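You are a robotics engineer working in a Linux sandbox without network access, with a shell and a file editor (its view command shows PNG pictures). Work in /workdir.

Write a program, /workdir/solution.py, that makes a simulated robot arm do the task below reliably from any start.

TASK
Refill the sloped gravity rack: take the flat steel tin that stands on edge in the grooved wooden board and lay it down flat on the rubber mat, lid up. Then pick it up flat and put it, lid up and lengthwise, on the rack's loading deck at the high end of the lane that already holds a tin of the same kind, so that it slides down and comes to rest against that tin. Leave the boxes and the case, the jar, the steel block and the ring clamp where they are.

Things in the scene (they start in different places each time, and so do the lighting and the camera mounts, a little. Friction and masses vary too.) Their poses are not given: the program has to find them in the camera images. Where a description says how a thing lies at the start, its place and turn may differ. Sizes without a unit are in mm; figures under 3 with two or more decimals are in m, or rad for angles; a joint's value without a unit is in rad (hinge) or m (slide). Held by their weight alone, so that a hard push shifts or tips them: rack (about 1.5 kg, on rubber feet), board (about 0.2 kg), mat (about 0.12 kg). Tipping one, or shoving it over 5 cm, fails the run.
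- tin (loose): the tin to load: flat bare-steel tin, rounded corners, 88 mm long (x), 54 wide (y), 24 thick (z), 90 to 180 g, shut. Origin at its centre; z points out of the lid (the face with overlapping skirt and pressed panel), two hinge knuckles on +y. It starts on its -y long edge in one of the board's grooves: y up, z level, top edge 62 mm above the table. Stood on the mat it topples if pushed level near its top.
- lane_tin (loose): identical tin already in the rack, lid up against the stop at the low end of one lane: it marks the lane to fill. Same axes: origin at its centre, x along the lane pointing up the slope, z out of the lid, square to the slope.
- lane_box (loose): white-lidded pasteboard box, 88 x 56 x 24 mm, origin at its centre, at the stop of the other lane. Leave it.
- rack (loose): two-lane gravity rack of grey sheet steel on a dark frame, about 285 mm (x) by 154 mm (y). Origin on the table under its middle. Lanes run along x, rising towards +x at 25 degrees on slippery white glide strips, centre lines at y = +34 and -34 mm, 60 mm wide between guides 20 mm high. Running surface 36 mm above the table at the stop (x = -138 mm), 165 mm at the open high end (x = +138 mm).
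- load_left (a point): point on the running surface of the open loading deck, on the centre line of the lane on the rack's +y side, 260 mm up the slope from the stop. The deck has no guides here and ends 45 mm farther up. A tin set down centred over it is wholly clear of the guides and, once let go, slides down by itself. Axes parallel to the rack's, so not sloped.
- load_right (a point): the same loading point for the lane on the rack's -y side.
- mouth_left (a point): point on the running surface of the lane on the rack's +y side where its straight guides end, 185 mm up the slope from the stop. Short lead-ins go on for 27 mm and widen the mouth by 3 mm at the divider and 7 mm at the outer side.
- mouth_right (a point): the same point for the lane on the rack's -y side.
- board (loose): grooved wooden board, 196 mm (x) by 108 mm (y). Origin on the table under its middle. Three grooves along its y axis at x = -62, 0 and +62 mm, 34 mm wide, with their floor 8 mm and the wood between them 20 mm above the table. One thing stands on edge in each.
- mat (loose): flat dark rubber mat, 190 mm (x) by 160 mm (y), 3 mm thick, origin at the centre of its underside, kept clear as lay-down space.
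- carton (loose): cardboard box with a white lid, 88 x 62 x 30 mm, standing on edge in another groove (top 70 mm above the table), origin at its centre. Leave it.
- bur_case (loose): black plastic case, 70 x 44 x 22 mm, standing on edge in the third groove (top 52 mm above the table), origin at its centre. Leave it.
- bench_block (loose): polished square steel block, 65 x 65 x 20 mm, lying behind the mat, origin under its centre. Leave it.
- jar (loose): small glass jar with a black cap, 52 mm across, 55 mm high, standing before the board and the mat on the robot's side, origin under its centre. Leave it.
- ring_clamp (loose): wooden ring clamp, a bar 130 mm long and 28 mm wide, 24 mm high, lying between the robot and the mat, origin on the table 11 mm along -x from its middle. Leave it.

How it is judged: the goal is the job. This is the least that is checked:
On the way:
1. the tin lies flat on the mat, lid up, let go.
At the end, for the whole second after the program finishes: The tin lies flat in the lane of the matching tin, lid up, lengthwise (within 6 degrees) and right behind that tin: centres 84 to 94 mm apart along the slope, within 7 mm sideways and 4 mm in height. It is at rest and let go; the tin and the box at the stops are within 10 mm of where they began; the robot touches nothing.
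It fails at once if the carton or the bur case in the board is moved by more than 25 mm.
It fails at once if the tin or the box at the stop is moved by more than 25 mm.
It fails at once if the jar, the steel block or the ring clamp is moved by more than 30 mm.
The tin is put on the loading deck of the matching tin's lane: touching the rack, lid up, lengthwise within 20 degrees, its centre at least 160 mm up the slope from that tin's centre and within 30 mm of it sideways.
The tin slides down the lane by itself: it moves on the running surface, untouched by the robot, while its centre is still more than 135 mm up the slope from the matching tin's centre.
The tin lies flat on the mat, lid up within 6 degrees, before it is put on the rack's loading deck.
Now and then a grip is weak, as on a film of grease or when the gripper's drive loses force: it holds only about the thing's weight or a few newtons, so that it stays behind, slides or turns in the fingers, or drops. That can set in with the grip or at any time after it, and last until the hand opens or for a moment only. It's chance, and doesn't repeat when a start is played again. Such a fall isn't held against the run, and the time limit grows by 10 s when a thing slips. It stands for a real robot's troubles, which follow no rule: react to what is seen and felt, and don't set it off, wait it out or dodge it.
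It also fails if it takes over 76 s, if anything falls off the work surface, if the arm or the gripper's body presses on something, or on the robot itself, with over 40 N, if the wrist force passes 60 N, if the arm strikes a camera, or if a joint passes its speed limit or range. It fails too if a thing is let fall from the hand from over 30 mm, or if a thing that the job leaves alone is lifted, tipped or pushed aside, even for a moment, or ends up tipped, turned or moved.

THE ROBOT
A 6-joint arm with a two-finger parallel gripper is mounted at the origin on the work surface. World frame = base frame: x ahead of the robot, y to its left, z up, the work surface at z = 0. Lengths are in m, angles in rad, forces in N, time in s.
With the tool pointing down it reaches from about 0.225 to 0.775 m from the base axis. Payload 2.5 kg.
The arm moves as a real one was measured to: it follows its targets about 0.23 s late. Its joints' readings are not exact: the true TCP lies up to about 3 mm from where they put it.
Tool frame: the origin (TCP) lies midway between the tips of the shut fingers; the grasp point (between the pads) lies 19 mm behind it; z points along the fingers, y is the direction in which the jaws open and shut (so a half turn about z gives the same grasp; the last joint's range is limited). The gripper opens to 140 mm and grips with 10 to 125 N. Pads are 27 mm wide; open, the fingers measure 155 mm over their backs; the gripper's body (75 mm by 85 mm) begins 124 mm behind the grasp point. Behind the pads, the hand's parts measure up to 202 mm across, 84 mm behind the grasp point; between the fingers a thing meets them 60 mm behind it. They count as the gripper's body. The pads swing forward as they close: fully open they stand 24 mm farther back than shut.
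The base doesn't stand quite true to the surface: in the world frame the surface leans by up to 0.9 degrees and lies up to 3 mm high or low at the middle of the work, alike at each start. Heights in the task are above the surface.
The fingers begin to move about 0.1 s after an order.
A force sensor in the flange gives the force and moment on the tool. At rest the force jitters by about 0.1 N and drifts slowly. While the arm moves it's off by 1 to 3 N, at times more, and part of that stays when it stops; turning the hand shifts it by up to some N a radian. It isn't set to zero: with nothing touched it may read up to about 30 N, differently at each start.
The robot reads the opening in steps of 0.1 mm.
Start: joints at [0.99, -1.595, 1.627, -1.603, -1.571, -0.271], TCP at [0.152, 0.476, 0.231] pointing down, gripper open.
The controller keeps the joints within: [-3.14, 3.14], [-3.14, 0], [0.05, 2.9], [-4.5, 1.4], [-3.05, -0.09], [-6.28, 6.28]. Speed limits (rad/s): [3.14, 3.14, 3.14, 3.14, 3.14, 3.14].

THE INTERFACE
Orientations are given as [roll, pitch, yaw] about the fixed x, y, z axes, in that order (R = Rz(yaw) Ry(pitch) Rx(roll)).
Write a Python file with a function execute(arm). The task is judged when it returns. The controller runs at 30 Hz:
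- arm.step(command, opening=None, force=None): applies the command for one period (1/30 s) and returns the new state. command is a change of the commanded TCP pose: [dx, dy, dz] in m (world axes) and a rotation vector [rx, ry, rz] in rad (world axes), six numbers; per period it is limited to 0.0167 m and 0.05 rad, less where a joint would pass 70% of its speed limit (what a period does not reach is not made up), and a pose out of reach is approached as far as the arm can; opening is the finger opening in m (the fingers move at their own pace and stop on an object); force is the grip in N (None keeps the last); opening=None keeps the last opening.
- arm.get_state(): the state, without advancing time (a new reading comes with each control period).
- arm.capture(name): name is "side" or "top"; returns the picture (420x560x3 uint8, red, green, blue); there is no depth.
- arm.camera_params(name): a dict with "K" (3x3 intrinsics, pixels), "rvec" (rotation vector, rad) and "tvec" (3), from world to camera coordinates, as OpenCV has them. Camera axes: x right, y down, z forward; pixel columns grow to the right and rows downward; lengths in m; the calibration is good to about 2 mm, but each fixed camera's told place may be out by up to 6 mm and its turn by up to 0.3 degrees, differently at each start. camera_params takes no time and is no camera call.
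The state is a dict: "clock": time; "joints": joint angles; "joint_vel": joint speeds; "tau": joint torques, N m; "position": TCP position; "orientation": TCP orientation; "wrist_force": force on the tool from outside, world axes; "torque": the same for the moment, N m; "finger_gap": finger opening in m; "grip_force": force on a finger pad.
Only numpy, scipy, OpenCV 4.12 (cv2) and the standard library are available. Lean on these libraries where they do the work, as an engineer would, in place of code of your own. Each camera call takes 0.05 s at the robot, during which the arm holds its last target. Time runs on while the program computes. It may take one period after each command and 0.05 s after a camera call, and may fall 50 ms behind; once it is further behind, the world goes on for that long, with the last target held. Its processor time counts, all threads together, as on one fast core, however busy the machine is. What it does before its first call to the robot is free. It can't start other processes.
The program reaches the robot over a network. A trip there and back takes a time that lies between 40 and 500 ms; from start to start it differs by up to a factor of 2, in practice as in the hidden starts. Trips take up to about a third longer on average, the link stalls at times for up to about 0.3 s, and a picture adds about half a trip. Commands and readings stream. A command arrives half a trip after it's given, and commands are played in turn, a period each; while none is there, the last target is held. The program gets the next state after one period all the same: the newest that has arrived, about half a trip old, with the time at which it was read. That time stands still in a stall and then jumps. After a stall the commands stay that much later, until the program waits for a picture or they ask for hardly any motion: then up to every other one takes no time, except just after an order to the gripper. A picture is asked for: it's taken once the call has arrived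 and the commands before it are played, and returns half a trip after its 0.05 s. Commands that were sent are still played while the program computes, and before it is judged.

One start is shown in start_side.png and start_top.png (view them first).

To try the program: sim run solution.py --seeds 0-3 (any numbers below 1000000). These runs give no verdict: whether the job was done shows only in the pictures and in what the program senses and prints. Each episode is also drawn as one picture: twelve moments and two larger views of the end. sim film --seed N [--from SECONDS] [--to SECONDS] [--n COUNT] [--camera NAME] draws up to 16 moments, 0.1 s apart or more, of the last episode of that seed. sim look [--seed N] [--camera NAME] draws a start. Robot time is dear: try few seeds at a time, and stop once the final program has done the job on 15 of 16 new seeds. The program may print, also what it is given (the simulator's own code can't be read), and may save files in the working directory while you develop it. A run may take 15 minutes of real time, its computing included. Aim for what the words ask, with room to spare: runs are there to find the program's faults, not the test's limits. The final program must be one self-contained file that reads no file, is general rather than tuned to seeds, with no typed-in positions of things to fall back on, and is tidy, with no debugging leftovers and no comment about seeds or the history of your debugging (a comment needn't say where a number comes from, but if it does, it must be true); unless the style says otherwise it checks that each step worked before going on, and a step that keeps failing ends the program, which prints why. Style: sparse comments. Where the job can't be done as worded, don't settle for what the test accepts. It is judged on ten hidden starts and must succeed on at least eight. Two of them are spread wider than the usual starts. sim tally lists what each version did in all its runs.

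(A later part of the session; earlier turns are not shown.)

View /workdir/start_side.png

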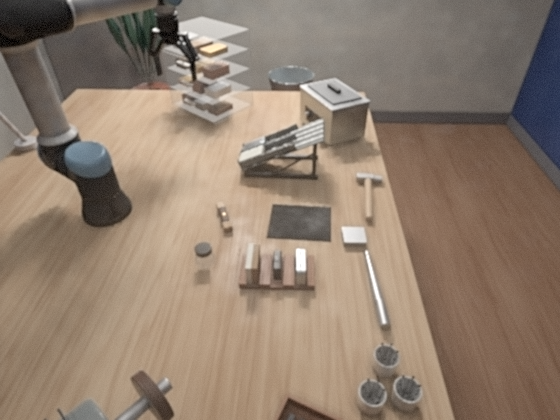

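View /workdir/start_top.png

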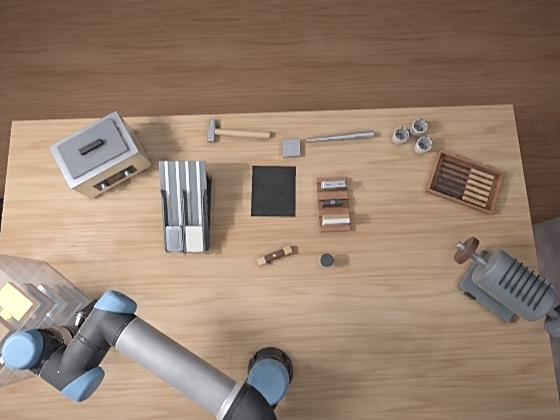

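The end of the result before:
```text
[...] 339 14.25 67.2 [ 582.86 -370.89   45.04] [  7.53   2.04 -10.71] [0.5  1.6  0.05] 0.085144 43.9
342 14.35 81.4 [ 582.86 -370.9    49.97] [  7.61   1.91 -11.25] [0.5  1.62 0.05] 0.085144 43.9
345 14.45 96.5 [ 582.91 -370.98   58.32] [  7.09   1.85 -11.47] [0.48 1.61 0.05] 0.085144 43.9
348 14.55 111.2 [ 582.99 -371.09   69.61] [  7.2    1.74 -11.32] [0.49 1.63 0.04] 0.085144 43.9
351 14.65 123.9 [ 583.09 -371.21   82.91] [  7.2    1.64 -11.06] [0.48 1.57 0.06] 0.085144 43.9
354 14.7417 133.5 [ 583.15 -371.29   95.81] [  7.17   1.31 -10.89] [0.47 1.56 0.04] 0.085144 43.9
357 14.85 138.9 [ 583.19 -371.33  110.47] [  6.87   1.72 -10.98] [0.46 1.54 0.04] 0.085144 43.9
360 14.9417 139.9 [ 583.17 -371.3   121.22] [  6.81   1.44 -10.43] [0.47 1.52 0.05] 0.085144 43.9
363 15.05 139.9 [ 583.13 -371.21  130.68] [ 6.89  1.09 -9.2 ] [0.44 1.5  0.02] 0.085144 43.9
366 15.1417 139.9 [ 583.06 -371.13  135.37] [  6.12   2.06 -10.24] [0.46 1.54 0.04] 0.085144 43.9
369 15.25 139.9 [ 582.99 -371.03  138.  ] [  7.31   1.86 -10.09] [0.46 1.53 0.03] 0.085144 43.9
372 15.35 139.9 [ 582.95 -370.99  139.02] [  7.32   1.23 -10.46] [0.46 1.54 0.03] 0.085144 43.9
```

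```bash
cd /workdir; cat > vis.py <<'E'
import cv2
import numpy as np
from scipy.optimize import least_squares, minimize
from scipy.spatial.transform import Rotation as Rot
SLOPE=np.radians(25)
LIGHT,GREY,BLUE=range(3)
class Camera:
    def __init__(self, params):
        self.K = np.array(params["K"], float)
        self.R = Rot.from_rotvec(np.array(params["rvec"], float)).as_matrix()
        self.centre = -self.R.T @ params["tvec"]
    def project(self, points):
        p = (points - self.centre) @ (self.K @ self.R).T
        return p[..., :2] / p[..., 2:]
class View:
    def __init__(self, camera, frames):
        self.camera = camera
        rgb = np.mean(frames, axis=0, dtype=np.float32) + 8
        self.rgb=rgb-8
        self.wood = np.median(self.read(rgb, table_grid(0.02)).reshape(-1, 3), axis=0)
        rgb = rgb/self.wood
        self.maps = [rgb @ np.float32([0.3, 0.59, 0.11]), np.log(rgb[..., 2] / rgb[..., 0]) / 0.4, rgb[..., 2].copy()]
    def read(self, image, points):
        uv = self.camera.project(points).astype(np.float32)
        return cv2.remap(image, uv, None, cv2.INTER_CUBIC, borderMode=cv2.BORDER_REPLICATE)
    def sample(self, channel, points):
        return self.read(self.maps[channel], points)
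def table_grid(step, z=0.0):
    x, y = np.meshgrid(np.arange(0.2, 0.88, step), np.arange(-0.58, 0.58, step), indexing="ij")
    return np.stack([x, y, np.full_like(x, z)], -1)
def placed(poses, points):
    poses=np.atleast_2d(poses)
    c, s = np.cos(poses[:, 3:]), np.sin(poses[:, 3:])
    x, y, z = np.atleast_2d(points).T
    return np.stack([c * x - s * y, s * x + c * y, z + 0 * c], -1) + poses[:, None, :3]
def find_rectangle(evidence, grid, size, yaws, rim=0.016):
    step = grid[1, 0, 0] - grid[0, 0, 0]
    n = int((np.hypot(*size) / 2 + rim) / step) + 1
    x, y = np.mgrid[-n:n + 1, -n:n + 1] * step
    best=(-9,None)
    for yaw in yaws:
        c, s = np.cos(yaw), np.sin(yaw)
        d = np.maximum(abs(c * x + s * y) - size[0] / 2, abs(c * y - s * x) - size[1] / 2)
        inside, around = d < 0, (d >= 0) & (d < rim)
        score = cv2.filter2D(np.float32(evidence), -1, np.float32(inside / inside.sum() - around / around.sum()))
        _, top, _, (j, i) = cv2.minMaxLoc(score)
        if top > best[0]: best = top, np.r_[grid[i, j], yaw]
    return best
def on_slope(s, y, h=0.0):
    s,y,h=np.broadcast_arrays(s,y,h)
    return np.stack([-0.138 + s*np.cos(SLOPE)-h*np.sin(SLOPE), y, 0.036+s*np.sin(SLOPE)+h*np.cos(SLOPE)],-1)
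def ramp(v,a,b): return np.clip((v-a)/(b-a),0,1)
def coarse(v):
    yaws=np.radians(np.arange(-48,49,6))
    g=table_grid(.005,.003)
    mat=find_rectangle(ramp(v.sample(LIGHT,g),.7,.5)*ramp(v.sample(GREY,g),0,.3),g,(.19,.16),yaws)
    g=table_grid(.005,.11)
    rack=find_rectangle(ramp(v.sample(LIGHT,g),.45,.65)*ramp(v.sample(GREY,g),0.3,.7),g,(.285,.15),yaws)
    g=table_grid(.005,.02)
    L,G=v.sample(LIGHT,g),v.sample(GREY,g)
    board=find_rectangle(ramp(L,.9,.75)*ramp(G,-.1,-.3),g,(.196,.108),yaws)
    return mat,rack,board
E
cat > t1.py <<'E'
from vis import *
import pickle,glob,time
np.set_printoptions(precision=3,suppress=True,linewidth=200)
o=[];o2=[]
for f in sorted(glob.glob('data/s*.pkl')):
    d=pickle.load(open(f,'rb'));t=time.process_time()
    v=View(Camera(d['top_p']),d['top'])
    r=coarse(v);print([(round(a,2),b) for a,b in r],round(time.process_time()-t,2))
    g=table_grid(.004,.02);o.append(np.uint8(np.clip(v.sample(GREY,g)*120+100,0,255)))
cv2.imwrite('a.png',np.vstack([np.hstack(o[i:i+5]) for i in range(0,20,5)]))
E
python3 t1.py
```

View /workdir/a.png

```text
[(0.87, array([0.54 , 0.055, 0.003, 0.   ])), (0.69, array([ 0.445,  0.31 ,  0.11 , -0.209])), (0.3, array([ 0.5  , -0.34 ,  0.02 , -0.314]))] 0.13
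[(0.9, array([ 0.52 , -0.04 ,  0.003,  0.   ])), (0.61, array([0.475, 0.21 , 0.11 , 0.   ])), (0.36, array([ 0.42 , -0.385,  0.02 , -0.105]))] 0.11
[(0.91, array([ 0.445, -0.175,  0.003,  0.   ])), (0.62, array([ 0.47 ,  0.305,  0.11 , -0.209])), (0.46, array([ 0.49 ,  0.12 ,  0.02 , -0.838]))] 0.11
[(0.93, array([ 0.605, -0.075,  0.003,  0.   ])), (0.67, array([0.505, 0.2  , 0.11 , 0.   ])), (0.2, array([ 0.525, -0.27 ,  0.02 ,  0.   ]))] 0.11
[(0.89, array([ 0.66 , -0.095,  0.003,  0.   ])), (0.66, array([ 0.545,  0.175,  0.11 , -0.209])), (0.25, array([ 0.415, -0.34 ,  0.02 , -0.105]))] 0.11
[(0.91, array([0.475, 0.01 , 0.003, 0.   ])), (0.63, array([0.56 , 0.25 , 0.11 , 0.105])), (0.37, array([ 0.49 , -0.295,  0.02 ,  0.419]))] 0.1
[(0.88, array([0.545, 0.04 , 0.003, 0.   ])), (0.71, array([0.47 , 0.245, 0.11 , 0.   ])), (0.36, array([ 0.565, -0.22 ,  0.02 ,  0.209]))] 0.1
[(0.9, array([ 0.655, -0.095,  0.003,  0.   ])), (0.65, array([ 0.565,  0.18 ,  0.11 , -0.105])), (0.35, array([0.58, 0.05, 0.02, 0.  ]))] 0.11
[(0.89, array([ 0.585, -0.02 ,  0.003,  0.   ])), (0.7, array([ 0.44 ,  0.245,  0.11 , -0.209])), (0.27, array([ 0.515, -0.325,  0.02 ,  0.209]))] 0.11
[(0.9, array([0.48 , 0.01 , 0.003, 0.   ])), (0.61, array([0.5  , 0.305, 0.11 , 0.105])), (0.24, array([ 0.475, -0.255,  0.02 , -0.838]))] 0.11
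[(0.89, array([ 0.475, -0.065,  0.003,  0.   ])), (0.68, array([ 0.49 ,  0.18 ,  0.11 , -0.209])), (0.27, array([ 0.47 , -0.3  ,  0.02 , -0.105]))] 0.11
[(0.93, array([ 0.48 , -0.08 ,  0.003,  0.   ])), (0.62, array([ 0.385,  0.34 ,  0.11 , -0.209])), (0.31, array([ 0.355, -0.325,  0.02 , -0.838]))] 0.11
[(0.91, array([0.665, 0.06 , 0.003, 0.   ])), (0.61, array([ 0.415,  0.355,  0.11 , -0.105])), (0.37, array([ 0.57 , -0.335,  0.02 , -0.209]))] 0.11
[(0.9, array([ 0.545, -0.075,  0.003,  0.   ])), (0.65, array([ 0.535,  0.245,  0.11 , -0.105])), (0.17, array([ 0.53 , -0.33 ,  0.02 ,  0.209]))] 0.11
[(0.9, array([ 0.52 , -0.04 ,  0.003,  0.   ])), (0.64, array([0.505, 0.28 , 0.11 , 0.209])), (0.23, array([ 0.455, -0.32 ,  0.02 ,  0.105]))] 0.11
[(0.8, array([ 0.58 , -0.02 ,  0.003,  0.   ])), (0.63, array([ 0.595,  0.215,  0.11 , -0.209])), (0.25, array([ 0.57 , -0.235,  0.02 ,  0.105]))] 0.1
[(0.9, array([ 0.65 , -0.09 ,  0.003,  0.   ])), (0.65, array([ 0.525,  0.215,  0.11 , -0.105])), (0.34, array([ 0.495, -0.27 ,  0.02 ,  0.209]))] 0.1
[(0.87, array([ 0.63 , -0.085,  0.003,  0.   ])), (0.7, array([0.53, 0.26, 0.11, 0.  ])), (0.16, array([ 0.455, -0.33 ,  0.02 ,  0.   ]))] 0.1
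[(0.91, array([ 0.55 , -0.01 ,  0.003,  0.   ])), (0.61, array([ 0.555,  0.235,  0.11 , -0.105])), (0.35, array([ 0.43 ,  0.13 ,  0.02 , -0.838]))] 0.1
[(0.89, array([ 0.53 , -0.005,  0.003,  0.   ])), (0.71, array([ 0.42 ,  0.3  ,  0.11 , -0.209])), (0.29, array([ 0.39 , -0.275,  0.02 ,  0.314]))] 0.11
```

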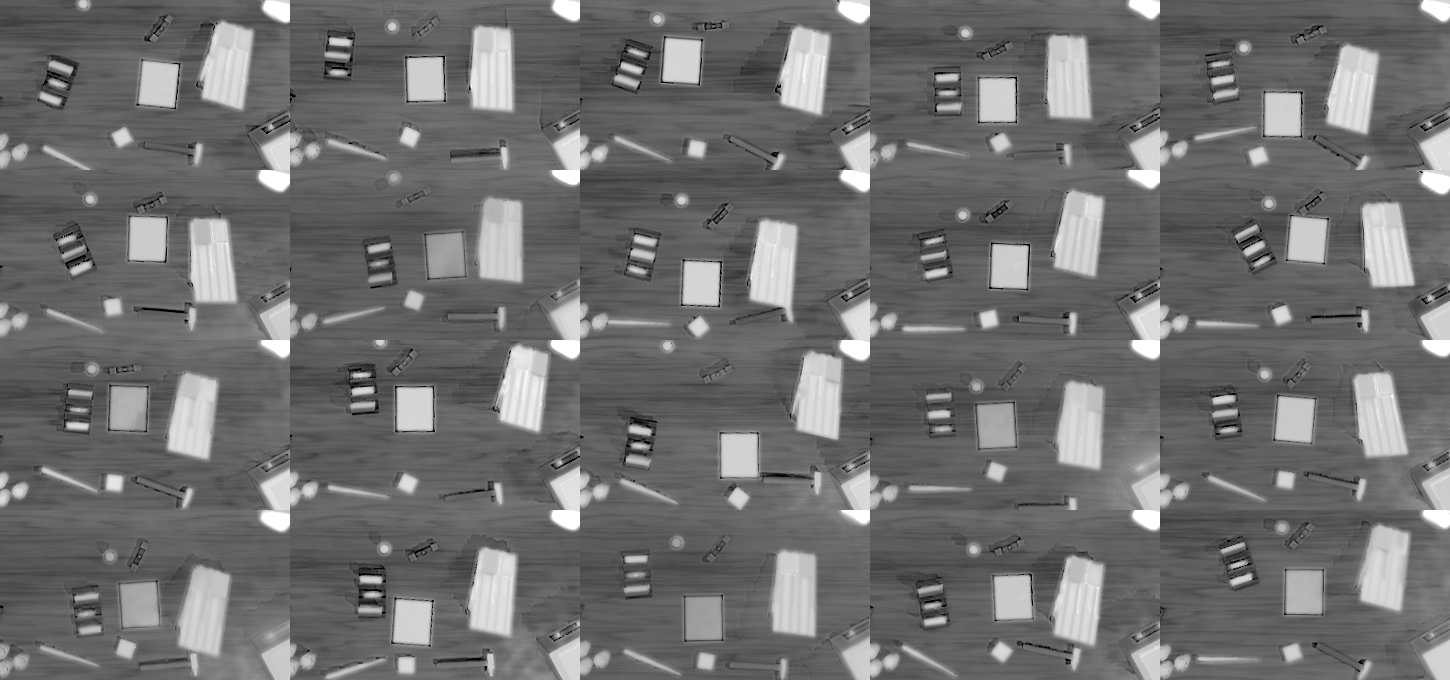

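```bash
cd /workdir; cat >> vis.py <<'E'
def find_rectangles(evidence, grid, size, yaws, offsets=(0.0,), rim=0.016):
    step = grid[1, 0, 0] - grid[0, 0, 0]
    n = int((np.hypot(*size) / 2 + max(offsets) + rim) / step) + 1
    x, y = np.mgrid[-n:n + 1, -n:n + 1] * step
    best=(-9,None)
    for yaw in yaws:
        c, s = np.cos(yaw), np.sin(yaw)
        along = np.min([abs(c * x + s * y - o) for o in offsets], axis=0)
        d = np.maximum(along - size[0] / 2, abs(c * y - s * x) - size[1] / 2)
        inside = ramp(d, step / 2, -step / 2)
        around = ramp(d - rim, step / 2, -step / 2) - inside
        score = cv2.filter2D(np.float32(evidence), -1, np.float32(inside / inside.sum() - around / around.sum()))
        _, top, _, (j, i) = cv2.minMaxLoc(score)
        if top > best[0]: best = top, np.r_[grid[i, j], yaw]
    return best
def edge(a,b,inward,channel,weight=1.0,d=0.003):
    a,b=np.array(a,float),np.array(b,float)
    line=np.linspace(a,b,max(3,int(np.linalg.norm(b-a)/0.003)))
    return [(line+d*np.array(inward),channel,weight),(line-d*np.array(inward),channel,-weight)]
def outline(sx,sy,z,channel,weight=1.0,corner=0.004,d=.003):
    x,y=sx/2,sy/2;m=[]
    for k in(-1,1):
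        m+=edge([k*x,corner-y,z],[k*x,y-corner,z],[-k,0,0],channel,weight,d)
        m+=edge([corner-x,k*y,z],[x-corner,k*y,z],[0,-k,0],channel,weight,d)
    return m
def fit(views,model,pose,spans,rounds=5,n=7):
    groups=[]
    for ch in {m[1] for m in model}:
        parts=[m for m in model if m[1]==ch]
        groups.append((ch,np.vstack([m[0] for m in parts]),np.concatenate([np.full(len(m[0]),m[2]) for m in parts])))
    total=sum(abs(g[2]).sum() for g in groups)/2
    spans=np.array(spans,float)
    for _ in range(rounds):
        axes=[np.linspace(-s,s,n) if s else [0.] for s in spans]
        poses=pose+np.stack(np.meshgrid(*axes),-1).reshape(-1,4)
        score=sum(v.sample(ch,placed(poses,P))@w for ch,P,w in groups for v in views)
        pose=poses[np.argmax(score)];spans*=2/(n-1);n=5
    return pose,score.max()/total/len(views)
Y=np.radians(np.arange(-48,49,6))
def board_coarse(v):
    g=table_grid(.005,.06)
    return find_rectangles(ramp(v.sample(GREY,g),-.4,.6),g,(.022,.078),Y,(-.062,0,.062))
def rack_outline():
    up=on_slope(1,0)-on_slope(0,0)
    m=edge(on_slope(.305,-.07),on_slope(.305,.07),-up,GREY,d=.006)
    for k in(-1,1): m+=edge(on_slope(.22,k*.077),on_slope(.3,k*.077),[0,-k,0],GREY,d=.006)
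    m+=edge(on_slope(.0,.077),on_slope(.2,.077),[0,-1,0],GREY,d=.006)
    return m
E
cat > t1.py <<'E'
from vis import *
import pickle,glob,time
np.set_printoptions(precision=4,suppress=True,linewidth=200)
o=[];o2=[]
for f in sorted(glob.glob('data/s*.pkl')):
    d=pickle.load(open(f,'rb'));t=time.process_time()
    v=View(Camera(d['top_p']),d['top']);s=View(Camera(d['side_p']),d['side'])
    m,r,_=coarse(v);b=board_coarse(v)
    rp,sc=fit([v],rack_outline(),r[1]*[1,1,0,1],[.03,.02,0,.2],n=11)
    mp,ms=fit([v,s],outline(.19,.16,.002,LIGHT,-1),m[1]*[1,1,0,1],[.01,.01,.015,.1])
    print(round(b[0],2),b[1],rp,round(sc,2),mp,round(time.process_time()-t,2))
    S,Yy=np.meshgrid(np.arange(.32,-.03,-.001),np.arange(.09,-.09,-.001),indexing='ij')
    P=placed(rp,on_slope(S,Yy).reshape(-1,3)).reshape(*S.shape,3)
    o.append(np.uint8(np.clip(v.read(v.rgb,P),0,255)));o2.append(np.uint8(np.clip(s.read(s.rgb,P),0,255)))
pr=np.mean(o,0)[25:90].mean((0,2));print(np.c_[90-np.arange(len(pr)),pr].astype(int)[::2].tolist())
o+=o2
cv2.imwrite('a.png',np.vstack([np.hstack(o[i:i+10]) for i in range(0,40,10)])[...,::-1])
E
python3 t1.py
```

View /workdir/a.png

```text
0.61 [ 0.525  -0.345   0.06   -0.3142] [ 0.4473  0.3103  0.     -0.2969] 0.63 [ 0.539   0.0542 -0.0037 -0.1042] 0.94
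0.59 [ 0.42   -0.375   0.06   -0.1047] [ 0.4593  0.2083  0.     -0.065 ] 0.66 [ 0.5223 -0.0394 -0.0191  0.0271] 0.93
0.58 [ 0.465  -0.365   0.06   -0.3142] [ 0.464   0.3013  0.     -0.2644] 0.67 [ 0.4435 -0.176  -0.0012 -0.0729] 0.82
0.52 [ 0.56  -0.265  0.06   0.   ] [ 0.4915  0.1953  0.     -0.0425] 0.6 [ 0.6035 -0.0721 -0.0044  0.0021] 0.75
0.54 [ 0.51   -0.33    0.06    0.1047] [ 0.5345  0.177   0.     -0.2694] 0.62 [ 0.6629 -0.091  -0.0053 -0.0083] 0.82
0.54 [ 0.525  -0.28    0.06    0.4189] [0.5416 0.2468 0.     0.0297] 0.6 [ 0.4767  0.0092  0.0003 -0.0313] 0.86
0.53 [ 0.565  -0.22    0.06    0.1047] [ 0.4655  0.2473  0.     -0.1325] 0.55 [0.5448 0.0417 0.0016 0.0708] 0.9
0.53 [ 0.53   -0.33    0.06   -0.2094] [ 0.5508  0.1805  0.     -0.2022] 0.68 [ 0.656  -0.0969 -0.0003 -0.0438] 0.79
0.55 [ 0.535  -0.31    0.06    0.1047] [ 0.4366  0.241   0.     -0.2419] 0.58 [ 0.5883 -0.0231 -0.0072 -0.0396] 0.87
0.56 [ 0.5    -0.2     0.06    0.4189] [0.4854 0.304  0.     0.0547] 0.67 [ 0.4798  0.0085 -0.0037 -0.0917] 0.83
0.55 [ 0.47   -0.265   0.06   -0.1047] [ 0.4855  0.1793  0.     -0.2469] 0.59 [ 0.474  -0.0685  0.0063 -0.0375] 0.86
0.61 [ 0.395  -0.285   0.06    0.1047] [ 0.3816  0.3345  0.     -0.2869] 0.61 [ 0.4777 -0.0827 -0.0006  0.0042] 0.93
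0.56 [ 0.615  -0.335   0.06   -0.1047] [ 0.4113  0.357   0.     -0.2172] 0.66 [ 0.665   0.0565 -0.0028  0.    ] 0.84
0.52 [ 0.485  -0.295   0.06    0.1047] [ 0.5245  0.248   0.     -0.1797] 0.52 [ 0.5446 -0.0771 -0.0025  0.0604] 0.86
0.55 [ 0.49   -0.31    0.06    0.1047] [0.4851 0.2748 0.     0.0969] 0.59 [ 0.5202 -0.0425 -0.0122 -0.0875] 0.79
0.5 [ 0.605  -0.225   0.06    0.1047] [ 0.5804  0.223   0.     -0.2769] 0.47 [ 0.5825 -0.0233 -0.0069  0.0667] 0.88
0.62 [ 0.53 -0.25  0.06  0.  ] [ 0.5104  0.2168  0.     -0.2047] 0.59 [ 0.6531 -0.0923 -0.0028 -0.0688] 0.95
0.5 [ 0.45 -0.35  0.06  0.  ] [ 0.5161  0.2618  0.     -0.1425] 0.56 [ 0.64   -0.0883 -0.0119  0.0146] 0.8
0.6 [ 0.57   -0.325   0.06    0.2094] [ 0.5415  0.239   0.     -0.2547] 0.6 [ 0.5504 -0.0087  0.0025  0.0458] 0.98
0.59 [ 0.41   -0.265   0.06    0.3142] [ 0.4174  0.3015  0.     -0.2669] 0.52 [ 0.53   -0.0042 -0.0087 -0.0104] 0.85
[[90, 156], [88, 156], [86, 156], [84, 157], [82, 157], [80, 157], [78, 156], [76, 156], [74, 156], [72, 156], [70, 155], [68, 155], [66, 153], [64, 148], [62, 143], [60, 153], [58, 187], [56, 219], [54, 228], [52, 225], [50, 206], [48, 166], [46, 135], [44, 133], [42, 143], [40, 148], [38, 150], [36, 150], [34, 150], [32, 150], [30, 148], [28, 144], [26, 140], [24, 149], [22, 182], [20, 216], [18, 228], [16, 224], [14, 206], [12, 165], [10, 133], [8, 130], [6, 140], [4, 145], [2, 147], [0, 147], [-2, 145], [-4, 141], [-6, 137], [-8, 147], [-10, 179], [-12, 213], [-14, 226], [-16, 223], [-18, 203], [-20, 163], [-22, 132], [-24, 129], [-26, 139], [-28, 144], [-30, 146], [-32, 146], [-34, 146], [-36, 146], [-38, 144], [-40, 140], [-42, 135], [-44, 145], [-46, 179], [-48, 213], [-50, 225], [-52, 221], [-54, 203], [-56, 163], [-58, 130], [-60, 126], [-62, 135], [-64, 142], [-66, 144], [-68, 145], [-70, 147], [-72, 148], [-74, 143], [-76, 125], [-78, 105], [-80, 98], [-82, 102], [-84, 105], [-86, 108], [-88, 109]]
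```

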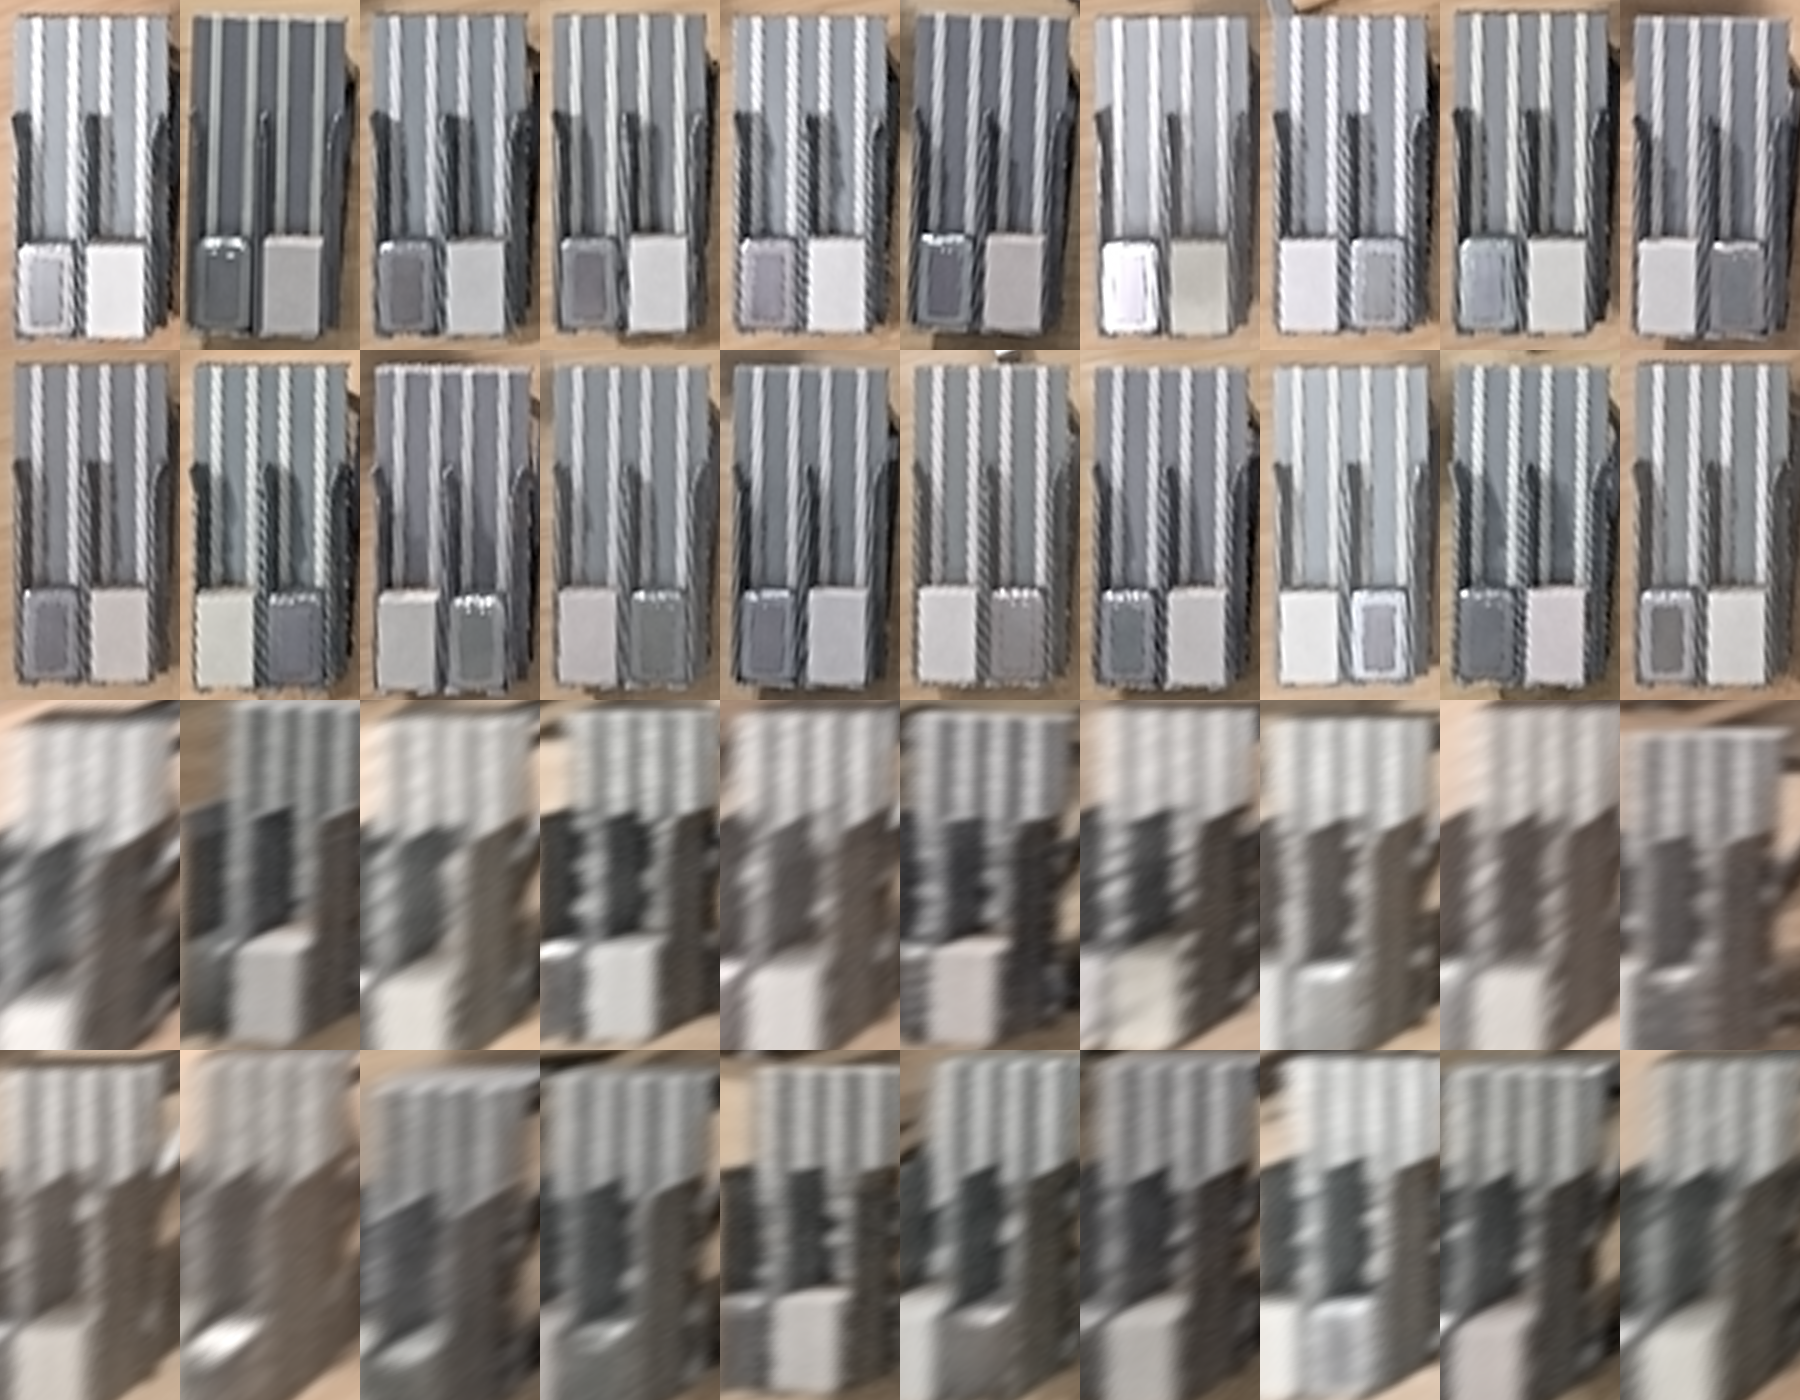

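```bash
cd /workdir; cat > t2.py <<'E'
from vis import *
import pickle,glob,time
np.set_printoptions(precision=2,suppress=True,linewidth=200)
o=[];o2=[]
truth=[2,0,1,0,1,2,0,0,2,1,2,1,0,1,0,2,0,0,2,2]
def patch(x0,x1,y0,y1,z):
    X,Y=np.meshgrid(np.arange(x0,x1,.002),np.arange(y0,y1,.002));return np.c_[X.ravel(),Y.ravel(),X.ravel()*0+z]
for f,tr in zip(sorted(glob.glob('data/s*.pkl')),truth):
    d=pickle.load(open(f,'rb'))
    v=View(Camera(d['top_p']),d['top']);s=View(Camera(d['side_p']),d['side'])
    b=board_coarse(v)[1]*[1,1,0,1]
    b2,sc=fit([v],outline(.196,.108,.016,BLUE,-1),b,[.015,.015,0,.1],n=9)
    F=[]
    for g in(-.062,0,.062):
        c=placed(b2,patch(g-.007,g+.007,-.028,.028,.06));k=placed(b2,patch(g+.005,g+.012,-.028,.028,.066))
        F.append([np.median(v.sample(LIGHT,c)),v.sample(GREY,c).mean(),v.sample(GREY,k).mean()])
    F=np.array(F);print((b2-b)*1e3,tr,F.T.ravel())
    t=np.r_[placed(b2,[(tr-1)*.062,0,0])[0,0],b2[3]]
    X,Yy=np.meshgrid(np.arange(.03,-.03,-.0004),np.arange(.06,-.06,-.0004),indexing='ij')
    for w,L in((v,o),(s,o2)):
        tp,_=fit([w],outline(.024,.084,.062,BLUE)+outline(.024,.084,.062,GREY,.5),t,[.012,.024,0,.06],n=9)
        P=placed(tp,np.c_[X.ravel(),Yy.ravel(),X.ravel()*0+.062]).reshape(*X.shape,3)
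        im=np.uint8(np.clip(w.read(w.rgb,P),0,255));im[[45,75,105],::6]=(255,0,0);im[::6,[45,255]]=(255,0,0);L.append(im)
o+=o2
cv2.imwrite('a.png',np.vstack([np.hstack(o[i:i+5]) for i in range(0,40,5)])[...,::-1])
E
python3 t2.py
```

View /workdir/a.png

```text
[ 10.08  -7.03   0.   -29.69] 2 [ 0.98  0.51  0.96  0.22  0.3   0.64 -0.14 -0.22 -0.11]
[ 0.47 -9.61  0.   12.5 ] 0 [0.88 1.23 0.46 0.92 0.62 0.6  0.92 0.05 0.26]
[-1.87 -9.14  0.   -9.38] 1 [0.43 0.86 1.11 0.56 0.91 0.54 0.03 0.69 0.02]
[ 4.22 -5.62  0.   29.69] 0 [0.92 0.45 1.13 0.84 0.67 0.51 0.7  0.2  0.03]
[11.25 -2.81  0.   76.56] 1 [ 0.49  0.93  0.83  0.18  0.7   0.12 -0.09  0.   -0.23]
[ -2.11  -2.34   0.   -18.75] 2 [0.48 1.28 0.9  0.6  0.56 0.84 0.71 0.07 0.83]
[ 2.58 -0.94  0.   67.19] 0 [ 0.9   0.5   1.02  0.72  0.4   0.36  0.5  -0.02 -0.07]
[  7.27  -2.11   0.   -12.5 ] 0 [0.9  1.21 0.47 0.9  0.62 0.52 0.6  0.08 0.  ]
[  5.86 -11.95   0.    78.13] 2 [ 0.49  1.2   0.99  0.53  0.52  0.9   0.11 -0.05  0.72]
[ -9.14 -12.89   0.    53.13] 1 [ 0.77  0.4   0.36  0.33 -0.05 -0.31  0.76  0.8   0.54]
[ 2.81 -3.98  0.    9.38] 2 [1.16 0.54 0.92 0.5  0.53 0.93 0.07 0.1  0.7 ]
[  1.88  -2.58   0.   -12.5 ] 1 [0.47 0.96 1.22 0.75 0.94 0.58 0.46 0.8  0.12]
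[ -1.64  -6.8    0.   -29.69] 0 [1.09 0.52 1.39 0.87 0.68 0.64 0.75 0.23 0.15]
[-12.19  -6.56   0.   -12.5 ] 1 [ 0.73  0.48  0.41  0.3   0.13 -0.04  0.66  0.79  0.49]
[-13.12 -11.25   0.    26.56] 0 [ 0.39  0.59  0.29 -0.01  0.44 -0.37  0.8   0.75  0.51]
[-18.05  -7.5    0.     0.  ] 2 [ 0.6   0.43  0.54  0.17 -0.25  0.09  0.64  0.29  0.57]
[-11.95  -3.75   0.    23.44] 0 [ 0.46  0.37  0.66  0.05 -0.26  0.46  0.86  0.71  0.73]
[ 4.92 -1.88  0.   84.38] 0 [ 0.88  0.55  1.04  0.79  0.49  0.36  0.57  0.13 -0.02]
[  1.88  -6.56   0.   -29.69] 2 [1.27 0.5  0.97 0.58 0.58 0.84 0.23 0.34 0.64]
[-11.02  -4.69   0.    67.19] 2 [ 0.85  0.42  0.65  0.26 -0.35  0.35  0.74  0.53  0.91]
```

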